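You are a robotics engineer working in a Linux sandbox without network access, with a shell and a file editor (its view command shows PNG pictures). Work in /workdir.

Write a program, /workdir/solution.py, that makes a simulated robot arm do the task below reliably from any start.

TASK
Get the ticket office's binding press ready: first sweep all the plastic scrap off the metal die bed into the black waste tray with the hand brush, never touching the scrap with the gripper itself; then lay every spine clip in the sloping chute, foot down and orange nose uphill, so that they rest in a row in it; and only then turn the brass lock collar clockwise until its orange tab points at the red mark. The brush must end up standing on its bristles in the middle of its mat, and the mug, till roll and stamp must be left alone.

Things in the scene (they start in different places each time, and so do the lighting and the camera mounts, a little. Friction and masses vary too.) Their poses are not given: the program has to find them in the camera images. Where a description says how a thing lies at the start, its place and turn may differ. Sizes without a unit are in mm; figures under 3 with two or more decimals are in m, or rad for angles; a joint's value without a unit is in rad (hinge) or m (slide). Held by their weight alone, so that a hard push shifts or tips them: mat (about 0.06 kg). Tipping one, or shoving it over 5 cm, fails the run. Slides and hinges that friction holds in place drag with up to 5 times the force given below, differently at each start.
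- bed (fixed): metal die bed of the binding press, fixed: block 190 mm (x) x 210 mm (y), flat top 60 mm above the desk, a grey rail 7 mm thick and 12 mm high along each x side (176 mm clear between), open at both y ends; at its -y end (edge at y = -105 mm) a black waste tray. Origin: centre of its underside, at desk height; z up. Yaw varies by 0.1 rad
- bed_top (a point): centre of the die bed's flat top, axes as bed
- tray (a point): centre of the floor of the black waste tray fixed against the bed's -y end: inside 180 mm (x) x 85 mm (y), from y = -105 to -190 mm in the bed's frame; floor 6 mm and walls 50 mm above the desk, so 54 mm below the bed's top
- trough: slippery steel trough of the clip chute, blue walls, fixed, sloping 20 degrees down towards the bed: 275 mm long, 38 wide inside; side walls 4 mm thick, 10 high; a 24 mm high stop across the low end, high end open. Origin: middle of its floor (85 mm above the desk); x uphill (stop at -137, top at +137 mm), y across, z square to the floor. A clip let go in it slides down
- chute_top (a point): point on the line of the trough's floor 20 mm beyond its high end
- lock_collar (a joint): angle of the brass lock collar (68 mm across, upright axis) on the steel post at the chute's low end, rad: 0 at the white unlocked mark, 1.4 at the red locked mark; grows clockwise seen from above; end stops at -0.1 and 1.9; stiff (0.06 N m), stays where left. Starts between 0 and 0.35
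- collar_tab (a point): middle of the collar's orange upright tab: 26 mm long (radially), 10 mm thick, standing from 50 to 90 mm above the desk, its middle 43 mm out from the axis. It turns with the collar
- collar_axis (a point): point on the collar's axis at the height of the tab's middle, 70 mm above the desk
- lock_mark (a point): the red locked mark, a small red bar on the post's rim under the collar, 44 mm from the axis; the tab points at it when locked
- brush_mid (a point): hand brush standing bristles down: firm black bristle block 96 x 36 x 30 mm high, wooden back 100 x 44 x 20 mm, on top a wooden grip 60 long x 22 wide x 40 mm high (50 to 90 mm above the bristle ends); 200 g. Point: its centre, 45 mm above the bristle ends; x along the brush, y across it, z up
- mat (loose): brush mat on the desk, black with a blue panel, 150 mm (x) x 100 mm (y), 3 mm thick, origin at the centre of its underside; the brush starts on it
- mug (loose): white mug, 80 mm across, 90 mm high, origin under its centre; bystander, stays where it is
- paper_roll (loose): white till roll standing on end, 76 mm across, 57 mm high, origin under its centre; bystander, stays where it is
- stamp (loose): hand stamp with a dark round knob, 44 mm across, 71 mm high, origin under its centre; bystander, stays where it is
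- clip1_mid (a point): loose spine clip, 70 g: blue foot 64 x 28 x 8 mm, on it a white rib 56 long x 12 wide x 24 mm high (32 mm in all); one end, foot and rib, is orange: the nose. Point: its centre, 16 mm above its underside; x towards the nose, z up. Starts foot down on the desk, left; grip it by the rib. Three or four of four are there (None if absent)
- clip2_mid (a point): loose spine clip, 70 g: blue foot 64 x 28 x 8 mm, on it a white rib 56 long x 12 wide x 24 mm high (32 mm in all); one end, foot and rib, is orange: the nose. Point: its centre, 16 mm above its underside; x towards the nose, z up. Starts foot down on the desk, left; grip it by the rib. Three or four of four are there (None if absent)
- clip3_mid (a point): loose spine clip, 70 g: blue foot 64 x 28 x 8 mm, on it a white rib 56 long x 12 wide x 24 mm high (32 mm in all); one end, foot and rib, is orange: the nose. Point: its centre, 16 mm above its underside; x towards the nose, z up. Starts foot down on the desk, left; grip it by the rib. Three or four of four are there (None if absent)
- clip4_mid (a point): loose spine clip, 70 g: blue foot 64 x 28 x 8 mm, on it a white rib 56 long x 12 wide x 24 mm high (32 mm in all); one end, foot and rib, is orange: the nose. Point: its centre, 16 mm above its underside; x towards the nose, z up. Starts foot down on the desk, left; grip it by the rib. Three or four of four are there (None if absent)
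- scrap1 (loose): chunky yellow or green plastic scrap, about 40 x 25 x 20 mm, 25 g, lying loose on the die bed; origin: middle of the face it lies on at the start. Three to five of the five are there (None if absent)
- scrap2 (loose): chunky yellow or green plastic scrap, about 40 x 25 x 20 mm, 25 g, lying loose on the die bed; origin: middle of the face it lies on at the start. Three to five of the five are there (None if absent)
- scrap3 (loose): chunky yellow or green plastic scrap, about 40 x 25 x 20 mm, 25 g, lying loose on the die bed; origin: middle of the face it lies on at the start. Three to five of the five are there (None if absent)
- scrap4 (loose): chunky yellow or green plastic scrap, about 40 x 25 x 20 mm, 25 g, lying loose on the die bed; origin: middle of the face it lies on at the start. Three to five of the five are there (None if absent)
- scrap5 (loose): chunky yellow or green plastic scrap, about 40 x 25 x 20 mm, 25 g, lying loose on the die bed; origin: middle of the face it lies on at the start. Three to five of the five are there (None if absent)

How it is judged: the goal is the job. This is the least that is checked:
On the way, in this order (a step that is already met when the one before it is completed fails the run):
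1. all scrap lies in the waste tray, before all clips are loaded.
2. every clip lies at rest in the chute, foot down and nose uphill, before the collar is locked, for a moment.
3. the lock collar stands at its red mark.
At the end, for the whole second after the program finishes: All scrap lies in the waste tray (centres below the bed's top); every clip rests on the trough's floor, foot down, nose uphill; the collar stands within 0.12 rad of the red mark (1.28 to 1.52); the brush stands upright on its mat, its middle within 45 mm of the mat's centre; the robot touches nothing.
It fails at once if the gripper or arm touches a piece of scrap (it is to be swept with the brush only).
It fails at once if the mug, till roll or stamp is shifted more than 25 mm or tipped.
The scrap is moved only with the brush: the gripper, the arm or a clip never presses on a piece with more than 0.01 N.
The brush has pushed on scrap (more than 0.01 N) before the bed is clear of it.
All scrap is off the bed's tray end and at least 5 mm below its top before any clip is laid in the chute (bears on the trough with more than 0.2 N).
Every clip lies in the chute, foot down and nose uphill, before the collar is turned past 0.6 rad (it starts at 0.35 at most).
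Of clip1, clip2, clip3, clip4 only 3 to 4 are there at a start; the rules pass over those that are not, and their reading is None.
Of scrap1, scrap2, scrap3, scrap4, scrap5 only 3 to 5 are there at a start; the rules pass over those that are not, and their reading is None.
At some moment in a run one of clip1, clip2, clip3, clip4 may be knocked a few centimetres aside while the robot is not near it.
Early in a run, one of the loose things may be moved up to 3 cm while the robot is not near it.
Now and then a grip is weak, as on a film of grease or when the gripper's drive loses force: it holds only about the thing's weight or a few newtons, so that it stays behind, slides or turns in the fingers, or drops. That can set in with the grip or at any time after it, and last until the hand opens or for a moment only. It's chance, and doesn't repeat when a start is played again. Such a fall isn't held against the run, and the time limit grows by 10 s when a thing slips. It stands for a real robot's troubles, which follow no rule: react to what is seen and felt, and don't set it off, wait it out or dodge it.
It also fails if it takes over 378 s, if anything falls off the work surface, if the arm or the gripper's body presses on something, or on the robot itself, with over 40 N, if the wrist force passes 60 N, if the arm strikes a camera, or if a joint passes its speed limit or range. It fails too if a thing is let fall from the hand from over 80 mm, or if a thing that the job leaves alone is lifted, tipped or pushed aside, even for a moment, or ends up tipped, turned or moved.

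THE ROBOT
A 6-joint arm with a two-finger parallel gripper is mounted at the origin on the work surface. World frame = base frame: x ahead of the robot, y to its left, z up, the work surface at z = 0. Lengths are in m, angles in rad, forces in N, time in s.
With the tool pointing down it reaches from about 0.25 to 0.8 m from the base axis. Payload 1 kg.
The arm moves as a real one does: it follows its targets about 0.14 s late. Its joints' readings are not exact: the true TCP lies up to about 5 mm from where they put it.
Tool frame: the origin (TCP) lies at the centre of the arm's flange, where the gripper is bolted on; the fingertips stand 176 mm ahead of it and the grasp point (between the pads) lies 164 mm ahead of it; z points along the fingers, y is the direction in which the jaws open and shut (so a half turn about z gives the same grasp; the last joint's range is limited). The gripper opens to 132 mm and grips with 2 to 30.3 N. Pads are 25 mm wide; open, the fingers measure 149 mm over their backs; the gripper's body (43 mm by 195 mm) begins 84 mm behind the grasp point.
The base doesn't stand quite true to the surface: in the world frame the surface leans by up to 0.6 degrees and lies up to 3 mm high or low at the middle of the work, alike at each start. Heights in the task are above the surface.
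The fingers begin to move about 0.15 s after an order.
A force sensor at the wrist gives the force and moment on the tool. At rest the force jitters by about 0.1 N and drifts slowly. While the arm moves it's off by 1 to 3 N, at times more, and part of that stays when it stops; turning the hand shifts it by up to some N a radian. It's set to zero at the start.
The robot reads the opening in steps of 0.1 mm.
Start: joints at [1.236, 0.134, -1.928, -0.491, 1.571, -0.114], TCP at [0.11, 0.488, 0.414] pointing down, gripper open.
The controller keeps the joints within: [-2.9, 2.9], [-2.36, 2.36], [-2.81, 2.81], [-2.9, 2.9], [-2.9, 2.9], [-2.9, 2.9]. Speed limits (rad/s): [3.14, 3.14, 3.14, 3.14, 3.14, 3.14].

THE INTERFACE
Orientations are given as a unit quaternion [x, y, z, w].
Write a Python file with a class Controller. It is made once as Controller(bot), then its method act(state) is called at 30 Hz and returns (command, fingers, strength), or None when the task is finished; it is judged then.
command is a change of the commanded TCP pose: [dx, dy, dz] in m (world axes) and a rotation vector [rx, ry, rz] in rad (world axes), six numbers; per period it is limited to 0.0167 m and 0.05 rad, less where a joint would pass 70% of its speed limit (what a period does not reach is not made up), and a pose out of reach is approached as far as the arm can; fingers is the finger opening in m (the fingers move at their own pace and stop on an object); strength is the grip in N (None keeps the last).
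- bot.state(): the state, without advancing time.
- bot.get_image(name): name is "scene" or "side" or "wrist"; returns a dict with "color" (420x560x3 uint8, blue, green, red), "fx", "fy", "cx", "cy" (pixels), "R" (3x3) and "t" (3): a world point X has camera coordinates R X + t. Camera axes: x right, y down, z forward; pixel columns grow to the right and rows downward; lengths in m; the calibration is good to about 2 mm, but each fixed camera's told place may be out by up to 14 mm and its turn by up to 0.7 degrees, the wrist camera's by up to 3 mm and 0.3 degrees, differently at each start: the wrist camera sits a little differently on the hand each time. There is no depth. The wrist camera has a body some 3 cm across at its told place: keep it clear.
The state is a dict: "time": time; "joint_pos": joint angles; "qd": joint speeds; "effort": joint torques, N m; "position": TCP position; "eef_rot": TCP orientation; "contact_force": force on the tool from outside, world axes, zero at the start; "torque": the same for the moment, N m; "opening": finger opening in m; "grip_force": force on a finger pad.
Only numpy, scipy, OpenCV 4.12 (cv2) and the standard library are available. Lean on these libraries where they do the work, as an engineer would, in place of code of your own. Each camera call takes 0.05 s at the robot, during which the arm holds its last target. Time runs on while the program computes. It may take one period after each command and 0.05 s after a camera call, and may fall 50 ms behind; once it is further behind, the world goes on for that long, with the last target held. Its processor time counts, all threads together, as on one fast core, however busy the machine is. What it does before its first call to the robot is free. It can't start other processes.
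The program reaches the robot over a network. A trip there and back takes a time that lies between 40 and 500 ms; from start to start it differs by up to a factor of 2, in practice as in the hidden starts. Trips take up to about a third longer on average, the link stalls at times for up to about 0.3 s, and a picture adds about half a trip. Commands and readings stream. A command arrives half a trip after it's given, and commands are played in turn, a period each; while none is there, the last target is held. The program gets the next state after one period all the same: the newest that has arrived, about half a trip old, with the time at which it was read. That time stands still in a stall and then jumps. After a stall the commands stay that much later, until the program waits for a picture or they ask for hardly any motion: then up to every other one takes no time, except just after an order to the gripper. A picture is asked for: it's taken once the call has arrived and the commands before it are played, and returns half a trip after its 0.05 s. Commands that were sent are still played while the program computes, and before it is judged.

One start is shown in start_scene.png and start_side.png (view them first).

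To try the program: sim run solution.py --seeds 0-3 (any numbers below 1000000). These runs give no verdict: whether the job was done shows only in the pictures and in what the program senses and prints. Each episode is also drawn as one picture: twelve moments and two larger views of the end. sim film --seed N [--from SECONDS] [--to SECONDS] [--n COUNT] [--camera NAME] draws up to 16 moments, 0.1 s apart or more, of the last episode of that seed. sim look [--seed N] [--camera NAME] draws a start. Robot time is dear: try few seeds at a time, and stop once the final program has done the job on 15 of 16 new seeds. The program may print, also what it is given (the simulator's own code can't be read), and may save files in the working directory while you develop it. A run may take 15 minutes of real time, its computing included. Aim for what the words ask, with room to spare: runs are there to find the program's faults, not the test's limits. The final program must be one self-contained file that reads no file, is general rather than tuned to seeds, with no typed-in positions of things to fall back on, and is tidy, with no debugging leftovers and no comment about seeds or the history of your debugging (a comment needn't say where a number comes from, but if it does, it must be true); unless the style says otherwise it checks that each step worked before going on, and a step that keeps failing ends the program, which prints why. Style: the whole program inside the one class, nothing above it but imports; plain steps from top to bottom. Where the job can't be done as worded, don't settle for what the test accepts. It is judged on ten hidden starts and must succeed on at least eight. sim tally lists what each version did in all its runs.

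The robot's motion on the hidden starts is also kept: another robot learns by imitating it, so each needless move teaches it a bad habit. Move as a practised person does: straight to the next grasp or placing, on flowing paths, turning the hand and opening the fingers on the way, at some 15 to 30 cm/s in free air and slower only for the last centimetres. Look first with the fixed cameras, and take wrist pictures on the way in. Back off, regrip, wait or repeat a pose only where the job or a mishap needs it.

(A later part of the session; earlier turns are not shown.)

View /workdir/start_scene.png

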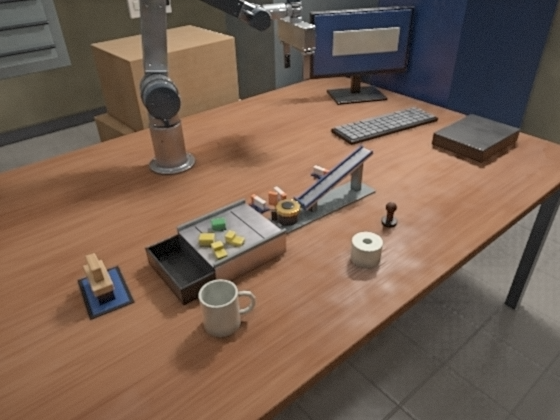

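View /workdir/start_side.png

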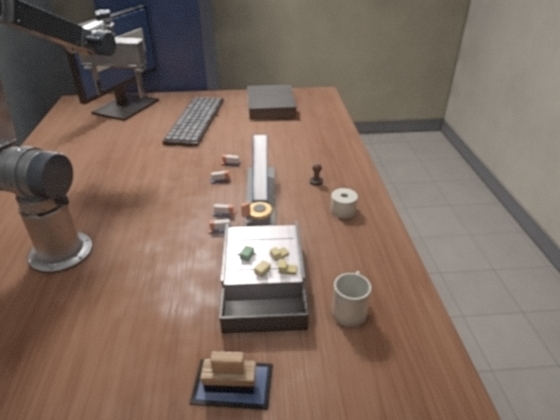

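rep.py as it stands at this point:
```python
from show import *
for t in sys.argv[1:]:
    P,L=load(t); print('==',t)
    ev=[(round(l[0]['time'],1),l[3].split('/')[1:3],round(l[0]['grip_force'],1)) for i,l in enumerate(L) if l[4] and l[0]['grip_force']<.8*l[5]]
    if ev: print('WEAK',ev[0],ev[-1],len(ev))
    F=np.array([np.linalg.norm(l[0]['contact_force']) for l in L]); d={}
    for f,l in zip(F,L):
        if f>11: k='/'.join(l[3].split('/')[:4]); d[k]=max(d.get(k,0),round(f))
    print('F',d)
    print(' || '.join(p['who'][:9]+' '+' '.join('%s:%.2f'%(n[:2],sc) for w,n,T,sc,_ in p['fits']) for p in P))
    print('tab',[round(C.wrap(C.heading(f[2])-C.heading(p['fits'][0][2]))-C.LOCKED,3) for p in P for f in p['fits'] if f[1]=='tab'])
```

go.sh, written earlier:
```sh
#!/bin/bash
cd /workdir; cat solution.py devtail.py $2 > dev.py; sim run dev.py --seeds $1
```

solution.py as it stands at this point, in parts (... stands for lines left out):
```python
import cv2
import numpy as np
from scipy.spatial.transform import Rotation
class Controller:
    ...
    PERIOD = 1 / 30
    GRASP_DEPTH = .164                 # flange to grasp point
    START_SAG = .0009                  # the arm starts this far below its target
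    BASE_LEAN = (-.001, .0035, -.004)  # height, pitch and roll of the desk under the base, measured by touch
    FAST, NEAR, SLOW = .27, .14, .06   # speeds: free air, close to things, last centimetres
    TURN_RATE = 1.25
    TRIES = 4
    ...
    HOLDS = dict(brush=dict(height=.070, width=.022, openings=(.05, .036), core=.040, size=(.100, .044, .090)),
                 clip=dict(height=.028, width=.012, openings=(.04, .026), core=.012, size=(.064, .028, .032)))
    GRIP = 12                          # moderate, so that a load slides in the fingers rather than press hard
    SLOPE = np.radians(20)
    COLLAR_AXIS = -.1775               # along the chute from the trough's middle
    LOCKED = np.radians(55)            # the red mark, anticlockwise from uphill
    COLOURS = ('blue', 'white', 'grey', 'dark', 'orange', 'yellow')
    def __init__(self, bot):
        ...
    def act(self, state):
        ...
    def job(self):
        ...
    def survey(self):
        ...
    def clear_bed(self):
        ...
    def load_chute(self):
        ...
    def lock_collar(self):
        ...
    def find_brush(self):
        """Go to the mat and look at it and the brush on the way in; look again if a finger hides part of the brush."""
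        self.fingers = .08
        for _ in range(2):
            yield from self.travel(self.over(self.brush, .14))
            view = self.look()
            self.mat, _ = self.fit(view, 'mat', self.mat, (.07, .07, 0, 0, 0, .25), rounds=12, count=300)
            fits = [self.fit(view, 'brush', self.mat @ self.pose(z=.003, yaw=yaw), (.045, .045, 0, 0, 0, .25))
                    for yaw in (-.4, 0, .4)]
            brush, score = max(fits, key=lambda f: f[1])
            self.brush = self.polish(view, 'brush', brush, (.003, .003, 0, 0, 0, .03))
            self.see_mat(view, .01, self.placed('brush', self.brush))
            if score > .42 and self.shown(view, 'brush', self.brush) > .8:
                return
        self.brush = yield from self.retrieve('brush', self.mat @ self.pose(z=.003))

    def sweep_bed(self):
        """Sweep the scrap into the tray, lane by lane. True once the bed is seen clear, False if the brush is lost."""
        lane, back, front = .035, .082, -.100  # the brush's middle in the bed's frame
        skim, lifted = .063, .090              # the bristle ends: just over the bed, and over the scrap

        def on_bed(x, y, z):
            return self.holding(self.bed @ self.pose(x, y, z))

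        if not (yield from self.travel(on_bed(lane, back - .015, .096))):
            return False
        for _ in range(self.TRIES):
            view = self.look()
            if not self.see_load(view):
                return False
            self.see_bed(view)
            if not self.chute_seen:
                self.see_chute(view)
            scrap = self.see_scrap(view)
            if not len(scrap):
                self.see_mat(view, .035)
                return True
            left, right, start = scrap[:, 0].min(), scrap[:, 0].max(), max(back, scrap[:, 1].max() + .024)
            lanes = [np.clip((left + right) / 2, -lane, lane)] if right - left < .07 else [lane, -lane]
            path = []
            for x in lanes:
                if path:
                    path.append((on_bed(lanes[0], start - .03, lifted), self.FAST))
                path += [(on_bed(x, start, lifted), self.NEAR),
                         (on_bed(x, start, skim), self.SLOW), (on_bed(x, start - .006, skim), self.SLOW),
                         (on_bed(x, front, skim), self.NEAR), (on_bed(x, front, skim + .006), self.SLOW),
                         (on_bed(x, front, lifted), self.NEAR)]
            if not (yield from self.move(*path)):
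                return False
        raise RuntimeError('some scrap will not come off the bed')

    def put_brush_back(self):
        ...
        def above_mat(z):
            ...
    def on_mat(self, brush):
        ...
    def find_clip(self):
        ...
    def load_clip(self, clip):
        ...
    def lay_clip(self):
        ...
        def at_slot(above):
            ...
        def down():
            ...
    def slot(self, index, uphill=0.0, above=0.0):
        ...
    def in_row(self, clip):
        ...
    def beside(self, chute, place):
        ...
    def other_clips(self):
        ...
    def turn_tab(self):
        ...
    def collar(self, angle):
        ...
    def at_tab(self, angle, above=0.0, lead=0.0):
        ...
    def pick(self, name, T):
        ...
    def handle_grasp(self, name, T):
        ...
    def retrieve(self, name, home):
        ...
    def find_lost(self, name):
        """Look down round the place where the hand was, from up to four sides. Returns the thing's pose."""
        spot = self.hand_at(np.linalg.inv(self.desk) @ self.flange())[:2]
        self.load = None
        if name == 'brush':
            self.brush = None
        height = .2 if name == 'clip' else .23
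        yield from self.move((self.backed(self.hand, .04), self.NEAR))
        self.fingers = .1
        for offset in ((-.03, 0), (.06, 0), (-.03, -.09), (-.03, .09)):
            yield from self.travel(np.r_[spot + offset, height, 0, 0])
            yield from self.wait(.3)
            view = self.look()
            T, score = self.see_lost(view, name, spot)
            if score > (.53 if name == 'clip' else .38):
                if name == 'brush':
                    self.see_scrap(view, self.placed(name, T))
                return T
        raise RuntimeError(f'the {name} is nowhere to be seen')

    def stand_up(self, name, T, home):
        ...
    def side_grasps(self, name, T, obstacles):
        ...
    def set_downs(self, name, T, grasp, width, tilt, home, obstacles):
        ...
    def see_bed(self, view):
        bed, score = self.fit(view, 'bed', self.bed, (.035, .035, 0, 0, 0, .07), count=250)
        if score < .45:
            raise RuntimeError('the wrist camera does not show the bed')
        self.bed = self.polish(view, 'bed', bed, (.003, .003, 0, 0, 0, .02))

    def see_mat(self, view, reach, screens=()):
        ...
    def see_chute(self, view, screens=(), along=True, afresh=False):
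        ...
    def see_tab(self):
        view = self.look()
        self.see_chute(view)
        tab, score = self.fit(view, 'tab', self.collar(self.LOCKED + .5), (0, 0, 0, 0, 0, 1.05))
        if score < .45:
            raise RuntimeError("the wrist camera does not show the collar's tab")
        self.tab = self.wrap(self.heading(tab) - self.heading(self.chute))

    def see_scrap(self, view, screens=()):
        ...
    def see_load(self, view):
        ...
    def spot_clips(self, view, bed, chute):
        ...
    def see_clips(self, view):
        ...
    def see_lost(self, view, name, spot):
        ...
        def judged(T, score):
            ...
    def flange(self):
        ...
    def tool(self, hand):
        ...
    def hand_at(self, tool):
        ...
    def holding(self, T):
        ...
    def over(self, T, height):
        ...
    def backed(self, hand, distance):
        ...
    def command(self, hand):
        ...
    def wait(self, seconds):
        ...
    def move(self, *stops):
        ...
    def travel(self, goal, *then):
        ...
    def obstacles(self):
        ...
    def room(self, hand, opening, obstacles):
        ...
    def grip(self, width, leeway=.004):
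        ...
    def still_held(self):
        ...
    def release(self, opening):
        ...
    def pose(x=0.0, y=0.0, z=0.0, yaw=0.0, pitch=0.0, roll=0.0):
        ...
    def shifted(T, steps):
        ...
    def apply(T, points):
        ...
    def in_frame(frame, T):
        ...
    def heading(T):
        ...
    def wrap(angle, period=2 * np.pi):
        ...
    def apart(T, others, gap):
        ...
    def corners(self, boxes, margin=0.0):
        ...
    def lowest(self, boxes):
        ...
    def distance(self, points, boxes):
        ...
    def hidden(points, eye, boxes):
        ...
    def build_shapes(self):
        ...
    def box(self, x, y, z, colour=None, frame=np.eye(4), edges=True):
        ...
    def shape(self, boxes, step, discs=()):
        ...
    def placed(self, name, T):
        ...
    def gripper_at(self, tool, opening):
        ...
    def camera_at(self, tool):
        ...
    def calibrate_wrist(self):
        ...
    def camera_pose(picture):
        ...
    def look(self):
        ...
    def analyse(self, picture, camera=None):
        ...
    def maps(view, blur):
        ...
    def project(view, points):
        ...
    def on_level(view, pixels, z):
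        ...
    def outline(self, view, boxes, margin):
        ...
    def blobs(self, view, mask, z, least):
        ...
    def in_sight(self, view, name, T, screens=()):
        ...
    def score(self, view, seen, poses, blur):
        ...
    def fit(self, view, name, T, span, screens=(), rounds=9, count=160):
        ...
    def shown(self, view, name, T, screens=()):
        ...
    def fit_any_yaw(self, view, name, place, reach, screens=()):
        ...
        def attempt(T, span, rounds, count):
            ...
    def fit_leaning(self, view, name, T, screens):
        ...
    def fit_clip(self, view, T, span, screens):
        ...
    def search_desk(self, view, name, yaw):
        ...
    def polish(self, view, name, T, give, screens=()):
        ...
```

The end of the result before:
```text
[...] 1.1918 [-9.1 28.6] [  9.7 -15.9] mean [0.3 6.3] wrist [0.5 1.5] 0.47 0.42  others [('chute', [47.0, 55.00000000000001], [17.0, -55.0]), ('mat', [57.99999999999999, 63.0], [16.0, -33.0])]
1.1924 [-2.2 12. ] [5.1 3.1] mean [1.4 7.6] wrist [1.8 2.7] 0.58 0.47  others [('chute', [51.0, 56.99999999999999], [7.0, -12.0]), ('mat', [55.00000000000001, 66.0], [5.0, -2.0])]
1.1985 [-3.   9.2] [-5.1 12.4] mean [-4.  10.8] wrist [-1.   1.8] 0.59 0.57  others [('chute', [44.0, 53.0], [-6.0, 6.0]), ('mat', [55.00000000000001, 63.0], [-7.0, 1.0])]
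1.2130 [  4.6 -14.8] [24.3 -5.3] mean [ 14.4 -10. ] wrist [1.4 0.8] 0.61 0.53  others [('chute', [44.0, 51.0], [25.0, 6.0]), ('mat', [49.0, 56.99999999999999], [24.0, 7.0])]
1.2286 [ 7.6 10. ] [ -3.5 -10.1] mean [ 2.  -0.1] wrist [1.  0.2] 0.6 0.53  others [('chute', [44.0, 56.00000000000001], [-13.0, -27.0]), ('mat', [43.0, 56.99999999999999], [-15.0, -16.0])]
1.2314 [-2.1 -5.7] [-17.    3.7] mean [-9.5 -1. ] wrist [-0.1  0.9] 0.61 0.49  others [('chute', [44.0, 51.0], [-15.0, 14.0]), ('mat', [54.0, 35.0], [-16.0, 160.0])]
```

```bash
cd /workdir && python3 - <<'E'
s=open('solution.py').read()
s=s.replace("""        if score < .45:
            raise RuntimeError('the wrist camera does not show the bed')
        self.bed = self.polish(view, 'bed', bed, (.003, .003, 0, 0, 0, .02))
""","""        if score > .44:
            self.bed = self.polish(view, 'bed', bed, (.003, .003, 0, 0, 0, .02))
        return score > .44
""")
s=s.replace("""            self.see_bed(view)
            if not self.chute_seen:""","""            if not self.see_bed(view):
                raise RuntimeError('the wrist camera does not show the bed')
            if not self.chute_seen:""")
s=s.replace("""            view = self.look()
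            self.mat, _ = self.fit(""","""            view = self.look()
            self.see_bed(view)
            self.mat, _ = self.fit(""")
s=s.replace("bed, score = self.fit(view, 'bed', self.bed, (.035, .035,","bed, score = self.fit(view, 'bed', self.bed, (.04, .04,")
s=s.replace("lane, back, front = .035,","lane, back, front = .033,")
s=s.replace("""                path += [(on_bed(x, start, lifted), self.NEAR),
                         (on_bed(x, start, skim), self.SLOW), (on_bed(x, start - .006, skim), self.SLOW),
""","""                landing = .8 * x  # well inside the rail
                path += [(on_bed(landing, start, lifted), self.NEAR), (on_bed(landing, start, skim), self.SLOW),
                         (on_bed(landing, start - .006, skim), self.SLOW), (on_bed(x, start - .025, skim), self.NEAR),
""")
s=s.replace("self.travel(on_bed(lane, back - .015, .096))","self.travel(on_bed(.8 * lane, back - .015, .096))")
s=s.replace('"""Go to the mat and look at it and the brush on the way in; look again if a finger hides part of the brush."""','"""Go to the mat, looking at bed, mat and brush on the way in; look again if a finger hides the brush."""')
open('solution.py','w').write(s)
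E
awk 'length>120' solution.py; ./go.sh 104-107
```

```text
seed 104: ran (65.88 s, 1.68 s of it while the program computed)
  peaks (forces smoothed over 0.04 s; joint_speed as a share of its limit): {'wrist_N': 5.88, 'joint_speed': 0.47}
  printed:
    tag 1.1617
    Done: bed swept, 4 clips laid, collar 0.01 rad off its mark.
seed 105: ran (56.13 s, 1.52 s of it while the program computed)
  peaks (forces smoothed over 0.04 s; joint_speed as a share of its limit): {'wrist_N': 5.79, 'joint_speed': 0.51}
  printed:
    tag 1.2145
    Done: bed swept, 3 clips laid, collar 0.03 rad off its mark.
seed 106: ran (63.88 s, 2.45 s of it while the program computed)
  peaks (forces smoothed over 0.04 s; joint_speed as a share of its limit): {'wrist_N': 4.71, 'joint_speed': 0.48}
  printed:
    tag 1.1688
    Done: bed swept, 4 clips laid, collar 0.02 rad off its mark.
seed 107: ran (52.35 s, 1.59 s of it while the program computed)
  peaks (forces smoothed over 0.04 s; joint_speed as a share of its limit): {'wrist_N': 9.27, 'joint_speed': 0.51}
  printed:
    tag 1.1789
    Done: bed swept, 3 clips laid, collar 0.03 rad off its mark.
seed 104 drawn, picture: /workdir/pics/film_48_104.png
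seed 105 drawn, picture: /workdir/pics/film_48_105.png
seed 106 drawn, picture: /workdir/pics/film_48_106.png
seed 107 drawn, picture: /workdir/pics/film_48_107.png
4 run
```

```bash
cd /workdir && python3 rep.py 1.1617 1.2145 1.1688 1.1789; cat > ends.py <<'E'
import sys,cv2,numpy as np
ims=[cv2.imread(f)[675:] for f in sys.argv[1:]]
if len(ims)%2: ims.append(ims[0]*0)
cv2.imwrite('z.png',np.vstack([np.hstack(ims[i:i+2]) for i in range(0,len(ims),2)]))
E
python3 ends.py pics/film_48_10[4-7].png
```

View /workdir/z.png

```text
== 1.1617
F {}
job be:0.66 ch:0.49 ma:0.53 cl:0.54 cl:0.47 cl:0.50 || job be:0.63 ch:0.60 ma:0.63 cl:0.49 cl:0.48 cl:0.43 cl:0.38 || survey pa:0.74 || find_brus be:0.70 ma:0.48 br:0.50 br:0.64 br:0.50 ma:0.60 || sweep_bed br:0.60 br:0.57 be:0.71 ch:0.74 || sweep_bed br:0.57 br:0.52 be:0.71 ma:0.69 || put_brush br:0.66 ma:0.71 || find_clip cl:0.74 cl:0.68 cl:0.65 || lay_clip ch:0.74 || lay_clip cl:0.71 ch:0.75 || find_clip cl:0.71 cl:0.67 || lay_clip cl:0.72 ch:0.75 || find_clip cl:0.63 cl:0.63 || lay_clip cl:0.72 ch:0.75 || find_clip cl:0.65 || lay_clip cl:0.73 ch:0.73 || see_tab ch:0.76 ta:0.68 || see_tab ch:0.73 ta:0.65
tab [np.float64(1.265), np.float64(0.004)]
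== 1.2145
F {}
job be:0.68 ch:0.48 ma:0.57 cl:0.45 cl:0.45 || job be:0.64 ch:0.59 ma:0.60 cl:0.46 cl:0.48 cl:0.36 || survey pa:0.78 || find_brus be:0.62 ma:0.63 br:0.54 br:0.58 br:0.53 ma:0.80 || sweep_bed br:0.48 br:0.44 be:0.73 ch:0.76 || sweep_bed br:0.49 br:0.45 be:0.75 ma:0.86 || put_brush br:0.57 ma:0.85 || find_clip cl:0.73 cl:0.51 cl:0.73 cl:0.72 || lay_clip ch:0.76 || lay_clip cl:0.75 ch:0.76 || find_clip cl:0.71 cl:0.71 || lay_clip cl:0.78 ch:0.79 || find_clip cl:0.72 || lay_clip cl:0.78 ch:0.78 || job  || see_tab ch:0.75 ta:0.74 || see_tab ch:0.77 ta:0.71
tab [np.float64(1.239), np.float64(0.029)]
== 1.1688
F {}
job be:0.66 ch:0.51 ma:0.56 cl:0.32 cl:0.43 cl:0.36 cl:0.25 || job be:0.68 ch:0.58 ma:0.42 cl:0.48 cl:0.45 cl:0.36 || survey pa:0.73 || find_brus be:0.52 ma:0.48 br:0.52 br:0.52 br:0.36 ma:0.62 || sweep_bed br:0.40 br:0.36 be:0.74 ch:0.52 || sweep_bed br:0.50 br:0.48 be:0.76 ch:0.00 ma:0.83 || put_brush br:0.52 ma:0.68 || find_clip ch:0.75 cl:0.49 cl:0.61 cl:0.61 cl:0.49 cl:0.49 || lay_clip ch:0.76 || lay_clip cl:0.72 ch:0.77 || find_clip cl:0.60 cl:0.39 cl:0.60 cl:0.63 cl:0.38 cl:0.60 || lay_clip cl:0.71 ch:0.76 || find_clip cl:0.34 cl:0.57 cl:0.61 cl:0.61 || find_clip cl:0.62 cl:0.47 || lay_clip cl:0.61 ch:0.75 || find_clip cl:0.59 cl:0.59 || lay_clip cl:0.66 ch:0.75 || see_tab ch:0.76 ta:0.68 || see_tab ch:0.70 ta:0.61
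tab [np.float64(1.156), np.float64(0.022)]
== 1.1789
WEAK (8.2, ['sweep_bed', 'travel'], 8.6) (8.2, ['sweep_bed', 'travel'], 8.6) 1
F {'lock_collar/release/wait': 11}
job be:0.67 ch:0.49 ma:0.55 cl:0.46 cl:0.45 cl:0.42 || job be:0.60 ch:0.57 ma:0.59 cl:0.41 cl:0.40 cl:0.54 || survey pa:0.81 || find_brus be:0.53 ma:0.53 br:0.25 br:0.58 br:0.57 ma:0.70 || sweep_bed br:0.50 br:0.50 be:0.69 ch:0.76 || sweep_bed br:0.55 br:0.53 be:0.71 ma:0.83 || put_brush br:0.60 ma:0.74 || find_clip cl:0.55 cl:0.69 cl:0.55 || lay_clip ch:0.78 || lay_clip cl:0.76 ch:0.80 || find_clip cl:0.75 cl:0.71 || lay_clip cl:0.70 ch:0.78 || find_clip cl:0.72 || lay_clip cl:0.76 ch:0.77 || job  || see_tab ch:0.77 ta:0.67 || see_tab ch:0.78 ta:0.61
tab [np.float64(1.315), np.float64(0.033)]
```

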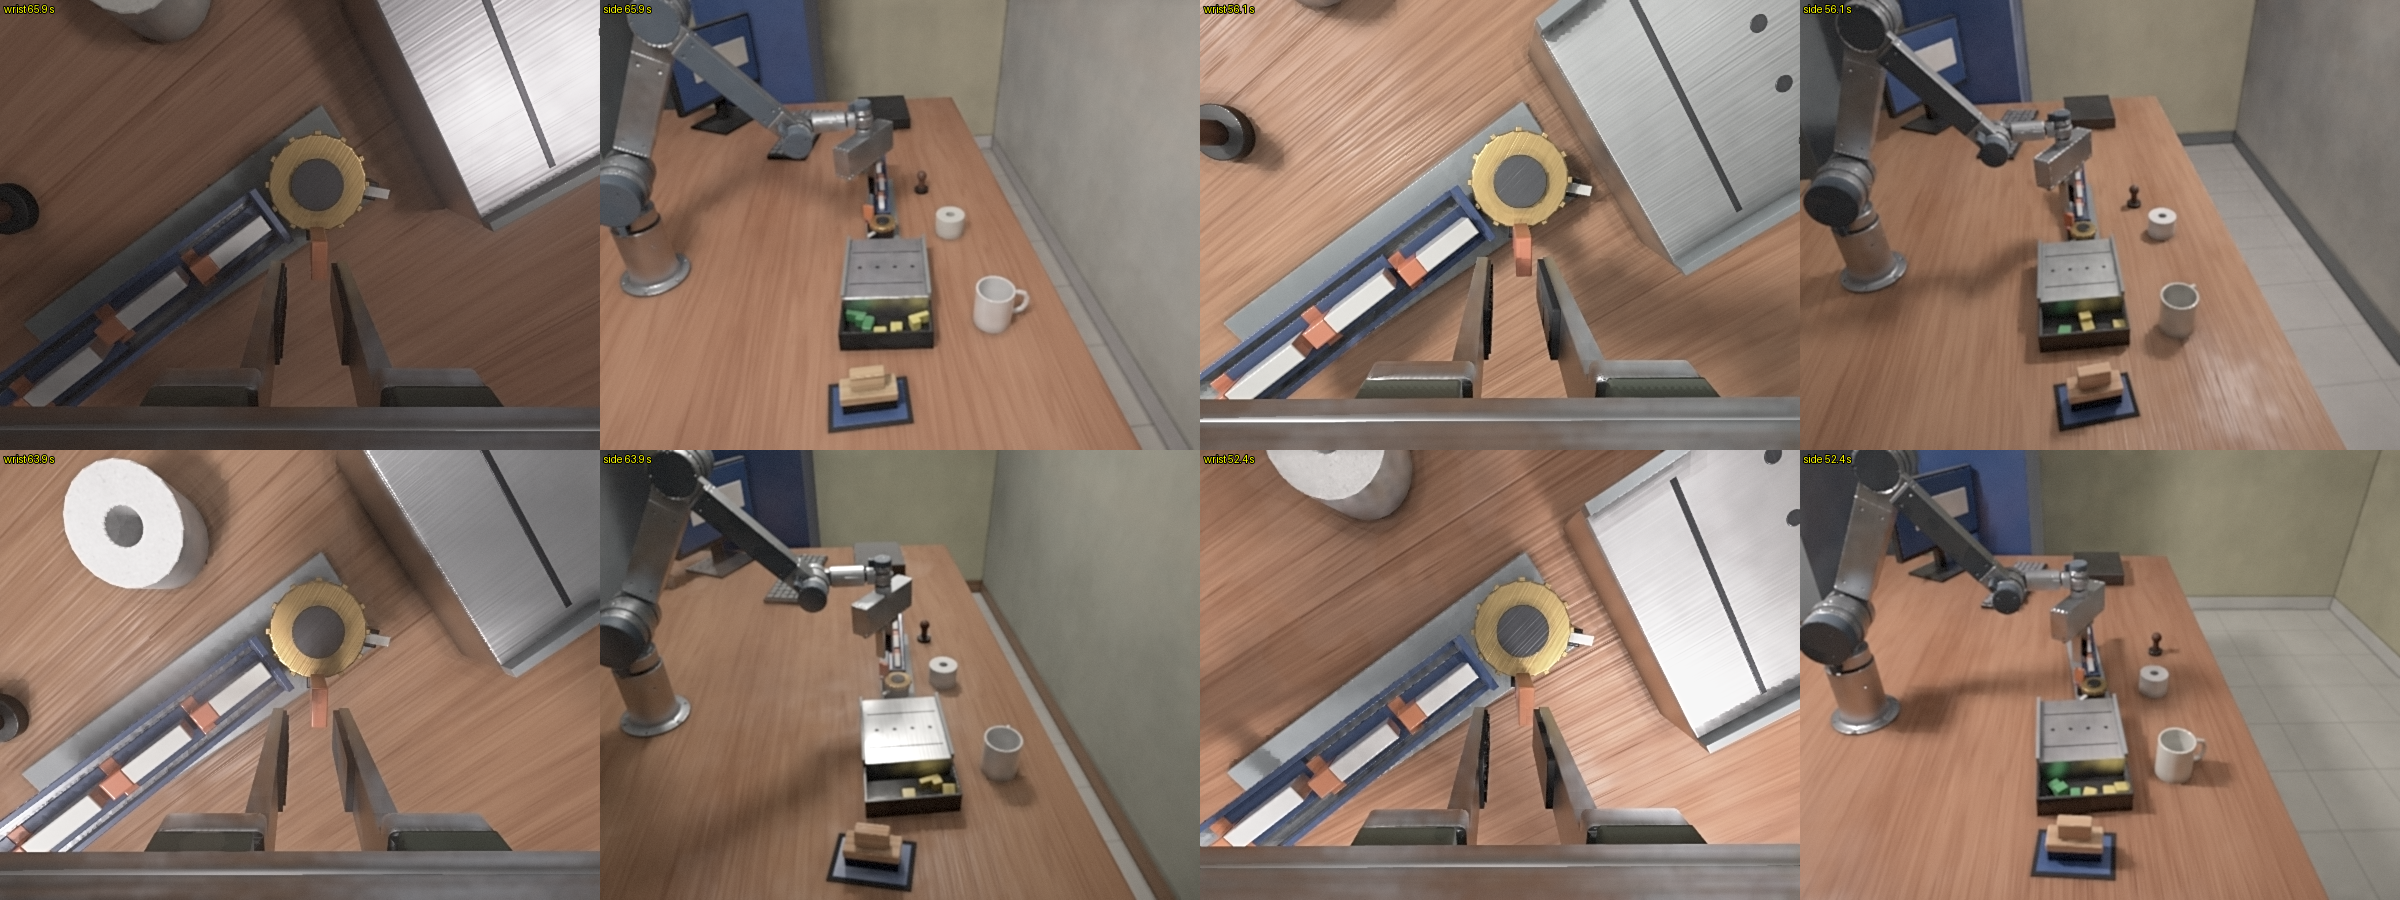

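```bash
cd /workdir && python3 show.py 1.1688 f 3 4 7 10 12 13 14 15 16
```

View /workdir/z.png

```text
3 6.9 wrist find_brush bed 593.1 -166.0 0.0 -0.01 s0.52 | mat 505.3 -454.9 0.0 -0.24 s0.48 | brush 512.5 -465.2 3.0 -0.45 s0.52 | brush 512.3 -465.3 3.0 -0.45 s0.52 | brush 504.1 -474.3 3.0 -0.08 s0.36 | mat 505.4 -454.8 0.0 -0.24 s0.62
4 11.2 wrist sweep_bed brush 619.3 -104.4 97.3 -0.01 s0.40 | brush 618.7 -104.0 91.7 -0.01 s0.36 | bed 592.9 -168.4 0.0 -0.01 s0.74 | chute 611.8 199.3 0.0 1.51 s0.52
7 23.5 wrist find_clip chute 613.5 198.2 0.0 1.51 s0.75 | clip 481.7 180.3 0.0 0.30 s0.49 | clip 488.4 82.2 0.0 -0.49 s0.61 | clip 488.5 82.1 0.0 -0.48 s0.61 | clip 481.7 180.1 0.0 0.29 s0.49 | clip 481.7 180.1 0.0 0.30 s0.49
10 32.7 wrist find_clip clip 405.5 240.7 0.0 2.68 s0.60 | clip 436.3 417.9 0.0 3.02 s0.39 | clip 405.5 240.7 0.0 2.69 s0.60 | clip 482.2 179.5 0.0 0.31 s0.63 | clip 464.9 411.2 0.0 -0.41 s0.38 | clip 405.4 240.7 0.0 2.68 s0.60
12 40.9 wrist find_clip clip 436.3 409.1 0.0 -2.82 s0.34 | clip 469.6 266.0 0.0 2.67 s0.57 | clip 436.4 416.4 0.0 3.01 s0.61 | clip 436.4 416.4 0.0 3.02 s0.61
13 42.3 wrist find_clip clip 469.5 266.2 0.0 2.67 s0.62 | clip 437.1 416.6 0.0 3.02 s0.47
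14 47.7 wrist lay_clip clip 614.5 220.2 93.1 1.51 s0.61 | chute 613.5 198.0 0.0 1.51 s0.75
15 50.0 wrist find_clip clip 437.1 416.9 0.0 3.02 s0.59 | clip 437.2 416.9 0.0 3.02 s0.59
16 55.7 wrist lay_clip clip 618.0 279.8 114.8 1.51 s0.66 | chute 613.5 198.0 0.0 1.51 s0.75
```

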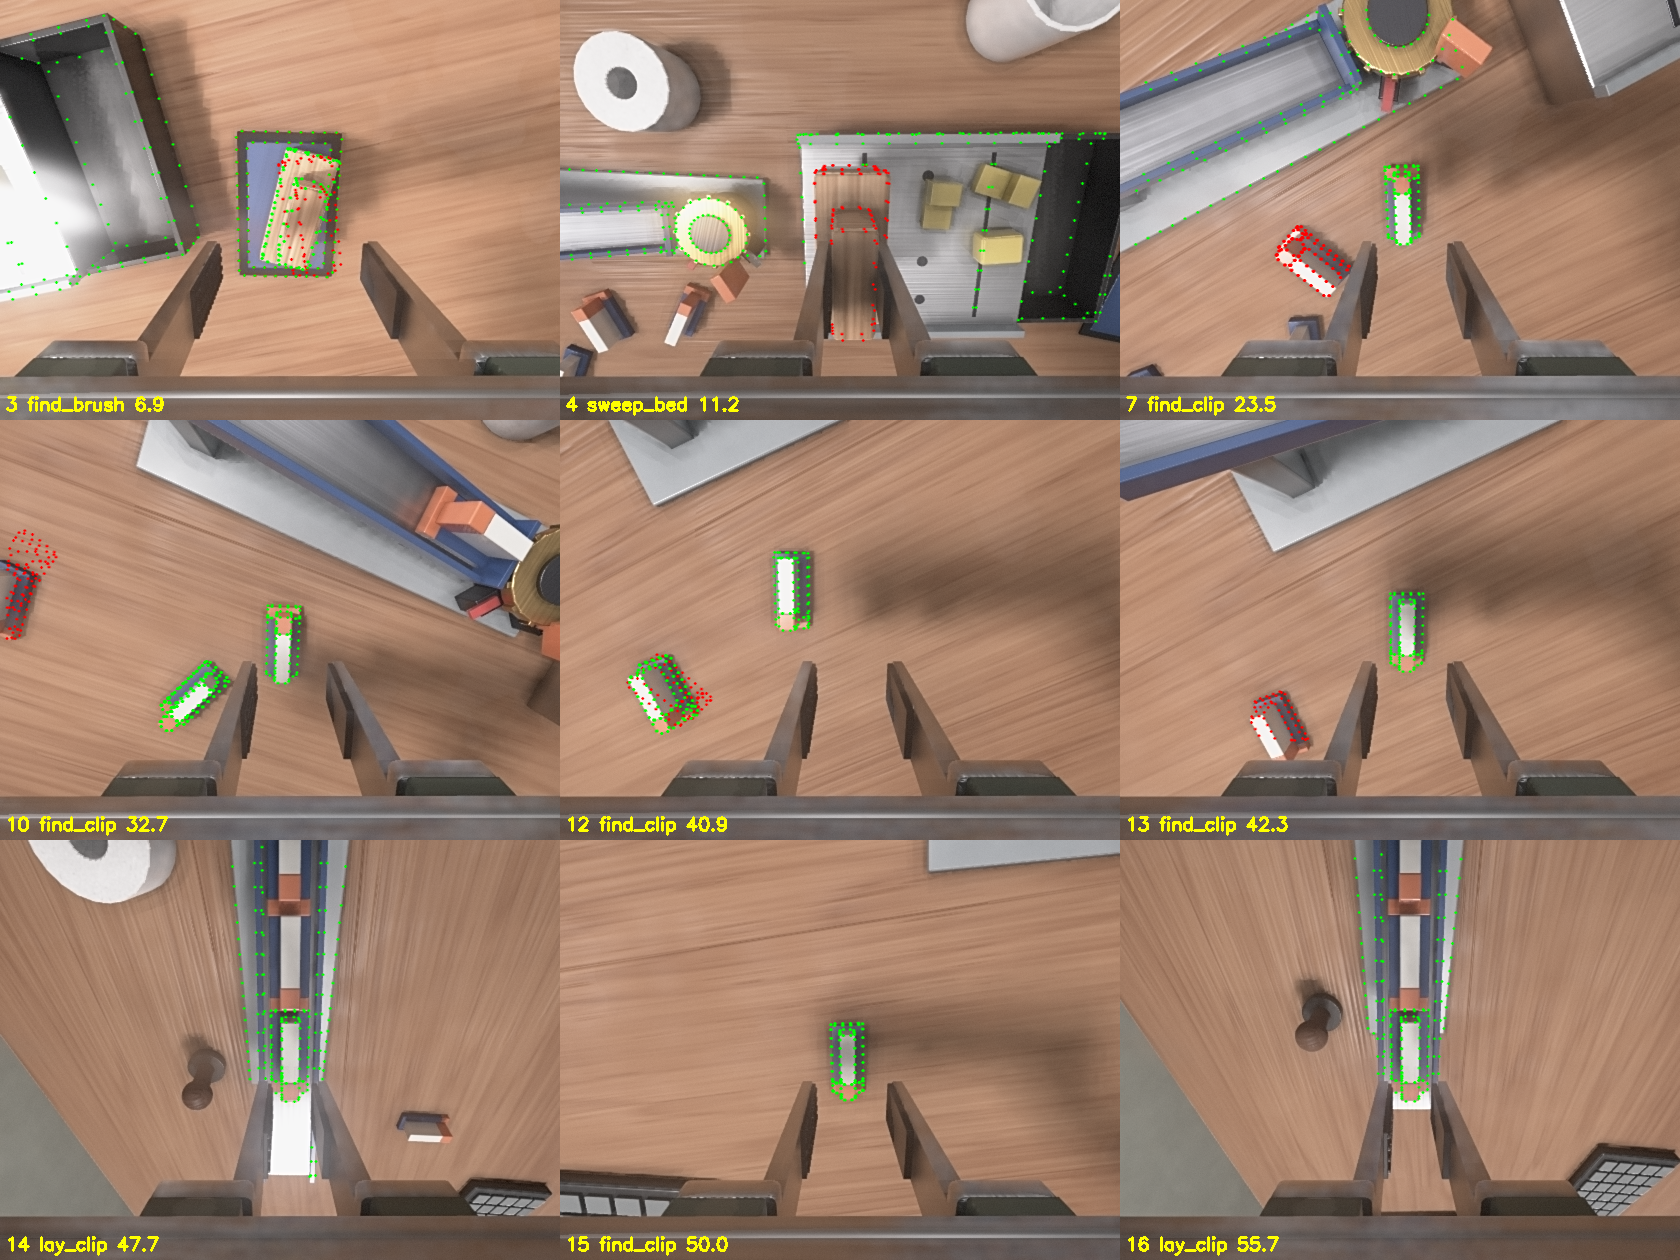

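```bash
cd /workdir && python3 - <<'E'
s=open('solution.py').read()
s=s.replace("""        height = .2 if name == 'clip' else .23
""","""        height, enough = (.2, .54) if name == 'clip' else (.23, .38)
""")
s=s.replace("""            if score > (.53 if name == 'clip' else .38):
                if name == 'brush':
                    self.see_scrap(view, self.placed(name, T))
                return T
""","""            if score > enough:
                if name == 'brush':
                    self.see_scrap(view, self.placed(name, T))
                return T
            enough *= .96
""")
open('solution.py','w').write(s)
E
python3 -m pyflakes solution.py 2>/dev/null; md5sum solution.py; sim run solution.py --seeds 200-203
```

```text
53e8cb0c3334e325e5a69851ee48b208  solution.py
seed 200: ran (63.91 s, 1.99 s of it while the program computed)
  peaks (forces smoothed over 0.04 s; joint_speed as a share of its limit): {'wrist_N': 46.23, 'joint_speed': 0.51}
  printed:
    The clip is not where it should be: looking for it.
    The clip is not where it should be: looking for it.
    Done: bed swept, 3 clips laid, collar 0.05 rad off its mark.
seed 201: ran (61.85 s, 1.93 s of it while the program computed)
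  peaks (forces smoothed over 0.04 s; joint_speed as a share of its limit): {'wrist_N': 14.95, 'joint_speed': 0.48}
  printed:
    The clip is not where it should be: looking for it.
    Done: bed swept, 3 clips laid, collar 0.01 rad off its mark.
seed 202: ran (69.75 s, 2.28 s of it while the program computed)
  peaks (forces smoothed over 0.04 s; joint_speed as a share of its limit): {'wrist_N': 7.78, 'joint_speed': 0.48}
  printed:
    The clip is not where it should be: looking for it.
    Done: bed swept, 4 clips laid, collar 0.05 rad off its mark.
seed 203: ran (54.15 s, 1.77 s of it while the program computed)
  peaks (forces smoothed over 0.04 s; joint_speed as a share of its limit): {'wrist_N': 9.43, 'joint_speed': 0.48}
  printed:
    Done: bed swept, 3 clips laid, collar 0.03 rad off its mark.
seed 200 drawn, picture: /workdir/pics/film_52_200.png
seed 201 drawn, picture: /workdir/pics/film_52_201.png
seed 202 drawn, picture: /workdir/pics/film_52_202.png
seed 203 drawn, picture: /workdir/pics/film_52_203.png
4 run
```

View /workdir/pics/film_52_200.png

```bash
cd /workdir && ./go.sh 200
```

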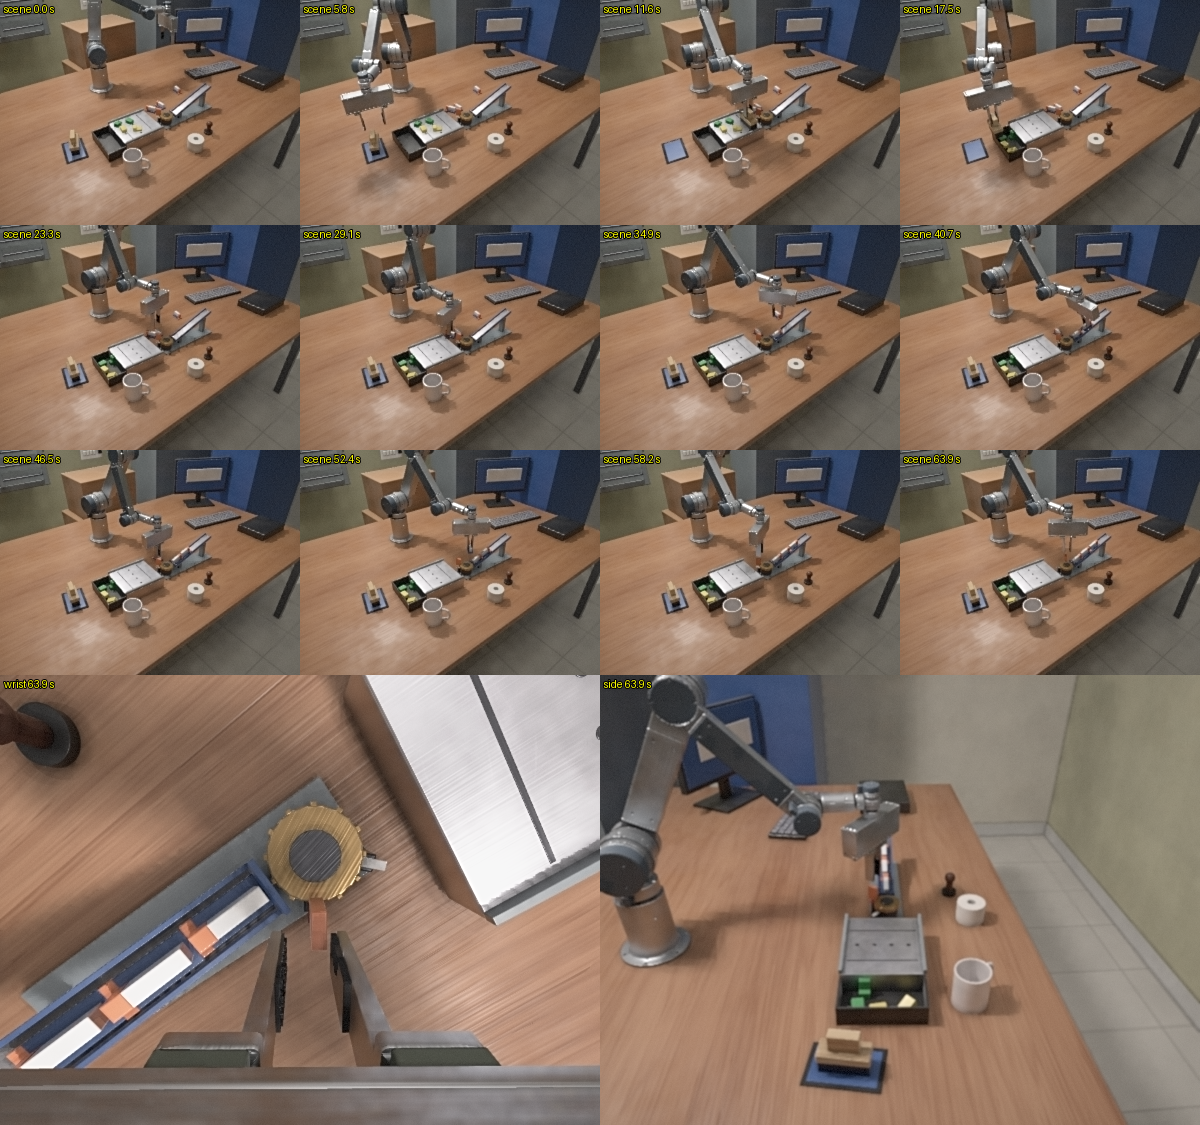

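```text
seed 200: ran (54.33 s, 1.4 s of it while the program computed)
  peaks (forces smoothed over 0.04 s; joint_speed as a share of its limit): {'wrist_N': 4.26, 'joint_speed': 0.51}
  printed:
    tag 1.1637
    Done: bed swept, 3 clips laid, collar 0.05 rad off its mark.
seed 200 drawn, picture: /workdir/pics/film_53_200.png
1 run
```

View /workdir/pics/film_52_201.png

View /workdir/pics/film_52_202.png

```bash
cd /workdir && python3 rep.py 1.1637; python3 show.py 1.1637 pn | tail -32
```

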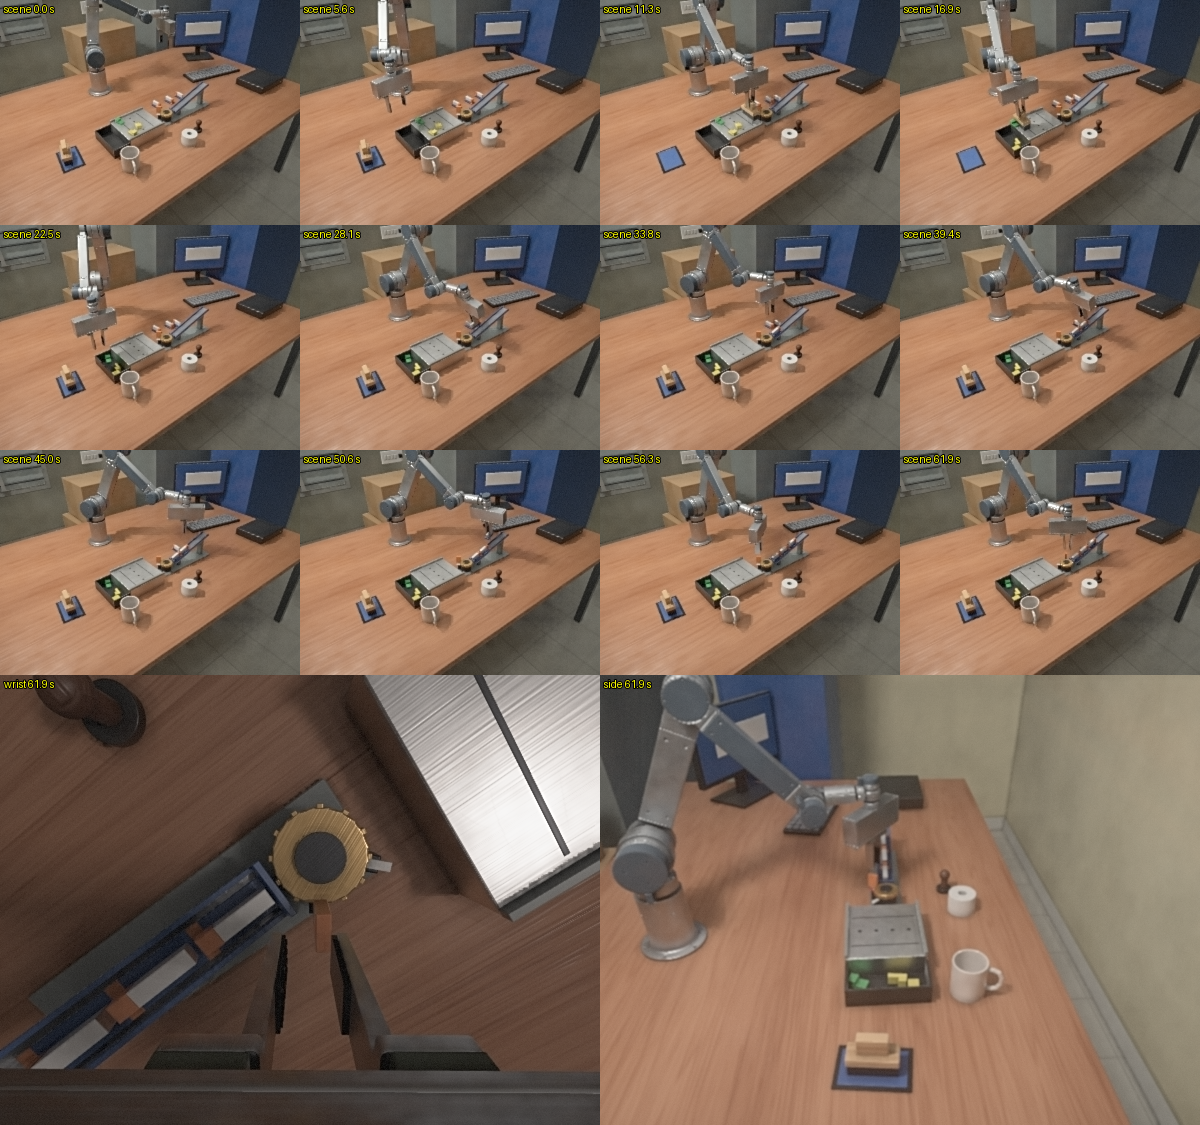

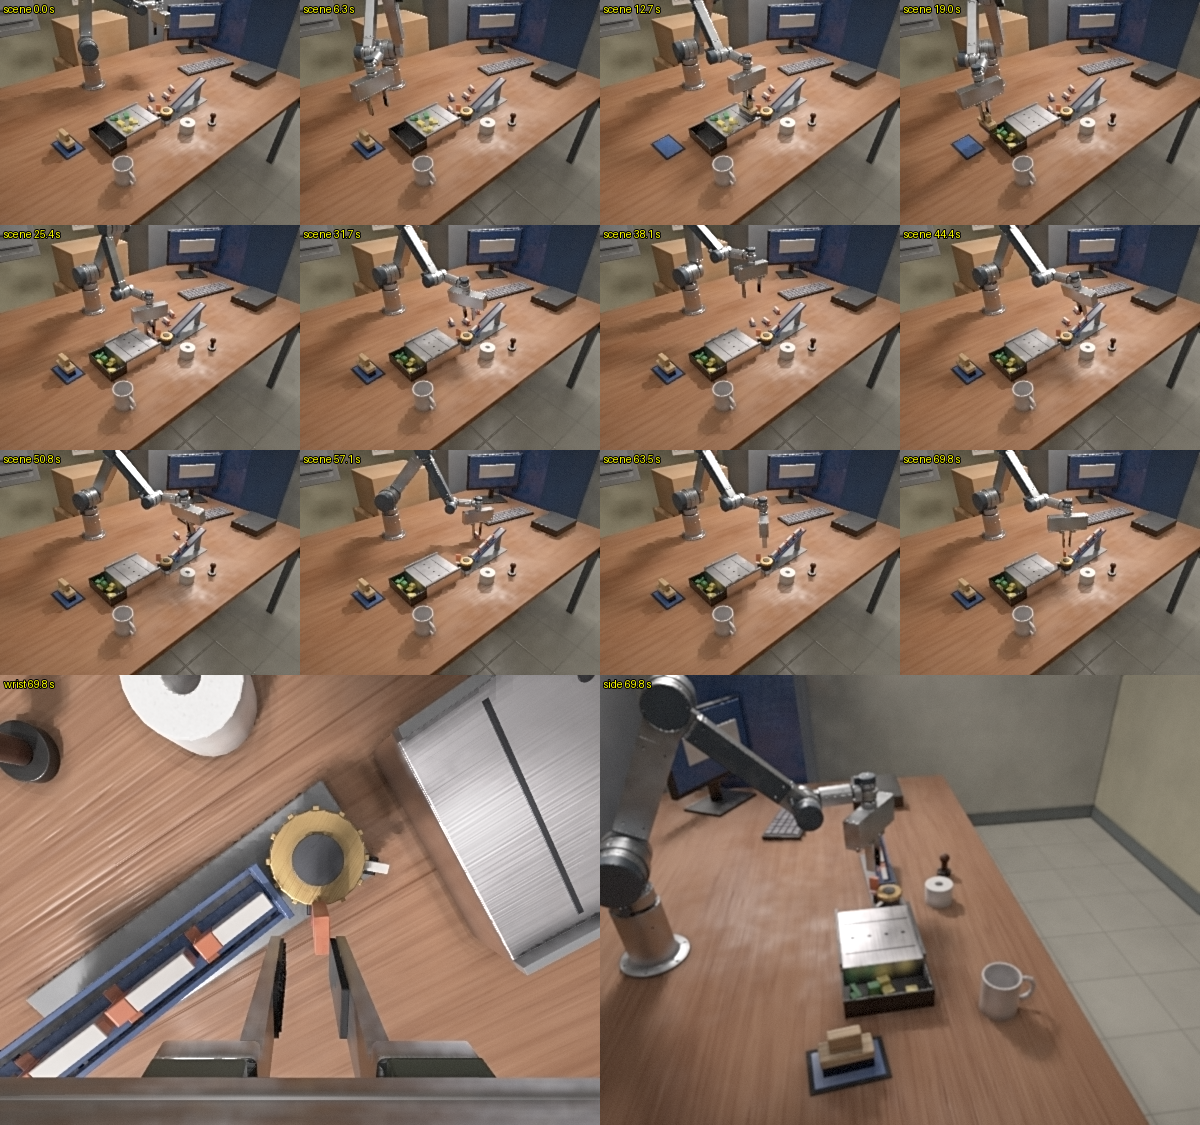

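```text
== 1.1637
F {}
job be:0.69 ch:0.48 ma:0.60 cl:0.51 cl:0.49 || job be:0.60 ch:0.57 ma:0.42 cl:0.49 cl:0.46 cl:0.48 || survey pa:0.80 || find_brus be:0.62 ma:0.57 br:0.59 br:0.59 br:0.39 ma:0.77 || sweep_bed br:0.55 br:0.51 be:0.70 ch:0.75 || sweep_bed br:0.58 br:0.54 be:0.75 ma:0.83 || put_brush br:0.62 ma:0.83 || find_clip cl:0.33 cl:0.73 || lay_clip ch:0.73 || lay_clip cl:0.73 ch:0.73 || find_clip cl:0.71 || lay_clip cl:0.79 ch:0.78 || job cl:0.48 || find_clip cl:0.71 || lay_clip cl:0.75 ch:0.78 || job  || see_tab ch:0.77 ta:0.65 || see_tab ch:0.76 ta:0.68
tab [np.float64(1.347), np.float64(0.047)]
  5.50 clear_bed/pick/travel/move                           F [-1.5 -0.9  0.8] open 80.0..50.0 grip 0.0..0.0 [ 460.2 -382.4   73. ] [-22.4   0. ]
  7.08 clear_bed/pick/grip                                  F [ 0.4 -0.7 -0.1] open 50.0..23.8 grip 0.0..0.0 [ 460.2 -382.4   73. ] [-22.4   0. ]
  7.73 clear_bed/sweep_bed/travel/move                      F [-0.7 -0.1 -4. ] open 21.9..21.9 grip 12.0..12.0 [584.3 -35.2 166. ] [-3.7  0. ]
  9.53 clear_bed/sweep_bed/move                             F [-1.3 -0.5 -4.1] open 21.9..21.9 grip 12.0..12.0 [ 515.9 -198.9  160. ] [-3.3  0. ]
 15.77 clear_bed/put_brush_back/travel/move                 F [-0.8  0.  -3.4] open 21.9..21.9 grip 12.0..12.0 [ 467.1 -391.3   73. ] [-10.9   0. ]
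 18.03 clear_bed/put_brush_back/release/wait                F [ 0.  -0.9 -3.5] open 21.9..21.9 grip 12.0..12.0 [ 467.1 -391.3   73. ] [-10.9   0. ]
 18.33 clear_bed/put_brush_back/move                        F [ 0.2 -0.4 -2.5] open 21.9..30.1 grip 0.0..0.0 [ 467.1 -391.3  128. ] [-10.9   0. ]
 18.88 load_chute/find_clip/travel/move                     F [-2.9 -1.   0. ] open 49.9..40.0 grip 0.0..0.0 [426.   93.1 110. ] [32.7  0. ]
 21.77 load_chute/load_clip/pick/travel/move                F [-0.  -0.5 -1.6] open 40.0..40.0 grip 0.0..0.0 [431.6  88.9  28. ] [27.5  0. ]
 23.33 load_chute/load_clip/pick/grip                       F [ 1.   0.6 -1.1] open 40.0..21.4 grip 0.0..0.0 [431.6  88.9  28. ] [27.5  0. ]
 23.93 load_chute/load_clip/lay_clip/travel/move            F [-0.8  0.   4.2] open 11.9..11.9 grip 12.0..12.0 [576.2 152.9 107.7] [-90.9  20. ]
 26.13 load_chute/load_clip/lay_clip/move                   F [-0.6  1.5 -0.1] open 11.9..11.9 grip 12.0..12.0 [578.6 162.2  81.4] [-91.2  20. ]
 27.73 load_chute/load_clip/lay_clip/release/wait           F [ 0.2  1.2 -0.7] open 11.9..11.9 grip 12.0..12.0 [578.6 162.2  81.4] [-91.2  20. ]
 28.04 load_chute/load_clip/lay_clip/move                   F [0.7 1.6 0.5] open 11.9..22.0 grip 0.0..0.0 [578.3 145.1 128.4] [-91.2  20. ]
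 28.73 load_chute/find_clip/travel/move                     F [1.  1.9 0.6] open 22.0..40.0 grip 0.0..0.0 [362.9 372.4 110. ] [-5.6  0. ]
 30.84 load_chute/load_clip/pick/travel/move                F [ 0.2 -0.1  1.8] open 40.0..40.0 grip 0.0..0.0 [366.2 360.1  28. ] [-9.2  0. ]
 32.59 load_chute/load_clip/pick/grip                       F [ 0.   1.  -0.6] open 40.0..25.1 grip 0.0..0.0 [366.2 360.1  28. ] [-9.2  0. ]
 33.18 load_chute/load_clip/lay_clip/travel/move            F [-1.2  0.2  4.1] open 11.9..11.9 grip 12.0..12.0 [579.9 222.4 103.3] [ 88.8 -20. ]
 35.72 load_chute/load_clip/lay_clip/release/wait           F [-0.5  1.1 -1.3] open 11.9..11.9 grip 12.0..12.0 [579.9 222.4 103.3] [ 88.8 -20. ]
 36.05 load_chute/load_clip/lay_clip/move                   F [ 0.5  1.2 -1.5] open 11.9..22.0 grip 0.0..0.0 [579.6 205.3 150.3] [ 88.8 -20. ]
 36.73 load_chute/find_clip/travel/move                     F [-0.   2.2 -1. ] open 22.0..40.0 grip 0.0..0.0 [440.9 134.7 110. ] [7.7 0. ]
 39.31 load_chute/load_clip/pick/travel/move                F [ 1.   0.2 -1.3] open 40.0..40.0 grip 0.0..0.0 [442.3 128.8  28. ] [4.3 0. ]
 41.08 load_chute/load_clip/pick/grip                       F [-0.5  2.9  0.7] open 40.0..11.9 grip 0.0..4.8 [442.3 128.8  28. ] [4.3 0. ]
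 41.73 load_chute/load_clip/lay_clip/travel/move            F [-0.9  0.1  3.6] open 11.9..11.9 grip 12.0..12.0 [582.  282.5 125.2] [-91.3  20. ]
 44.29 load_chute/load_clip/lay_clip/release/wait           F [ 0.2  1.1 -1.3] open 11.9..11.9 grip 12.0..12.0 [582.  282.5 125.2] [-91.3  20. ]
 44.60 load_chute/load_clip/lay_clip/move                   F [ 0.5  0.8 -1.4] open 11.9..22.0 grip 0.0..0.0 [581.6 265.4 172.1] [-91.3  20. ]
 45.32 lock_collar/travel/move                              F [-1.7  1.1 -0.3] open 22.0..30.0 grip 0.0..0.0 [541.   56.4 126. ] [35.3  0. ]
 48.35 lock_collar/move                                     F [0.2 1.  0.3] open 30.0..18.0 grip 0.0..0.0 [542.   51.3  86. ] [41.3  0. ]
 49.77 lock_collar/turn_tab                                 F [-3.1 -2.6  1.9] open 18.0..18.1 grip 0.0..1.4 [543.1 112.5  86. ] [-35.9   0. ]
 51.42 lock_collar/release/wait                             F [-3.7 -2.2  0.3] open 18.1..18.1 grip 1.3..1.3 [543.1 112.5  86. ] [-35.9   0. ]
 51.73 lock_collar/move                                     F [-3.6 -0.7 -0.8] open 18.1..24.0 grip 0.0..0.0 [543.1 112.5 126. ] [-35.9   0. ]
 52.38                                                      F [ 1.1  0.3 -1.3] open 24.0..24.0 grip 0.0..0.0 [543.1 112.5 126. ] [-35.9   0. ]
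```

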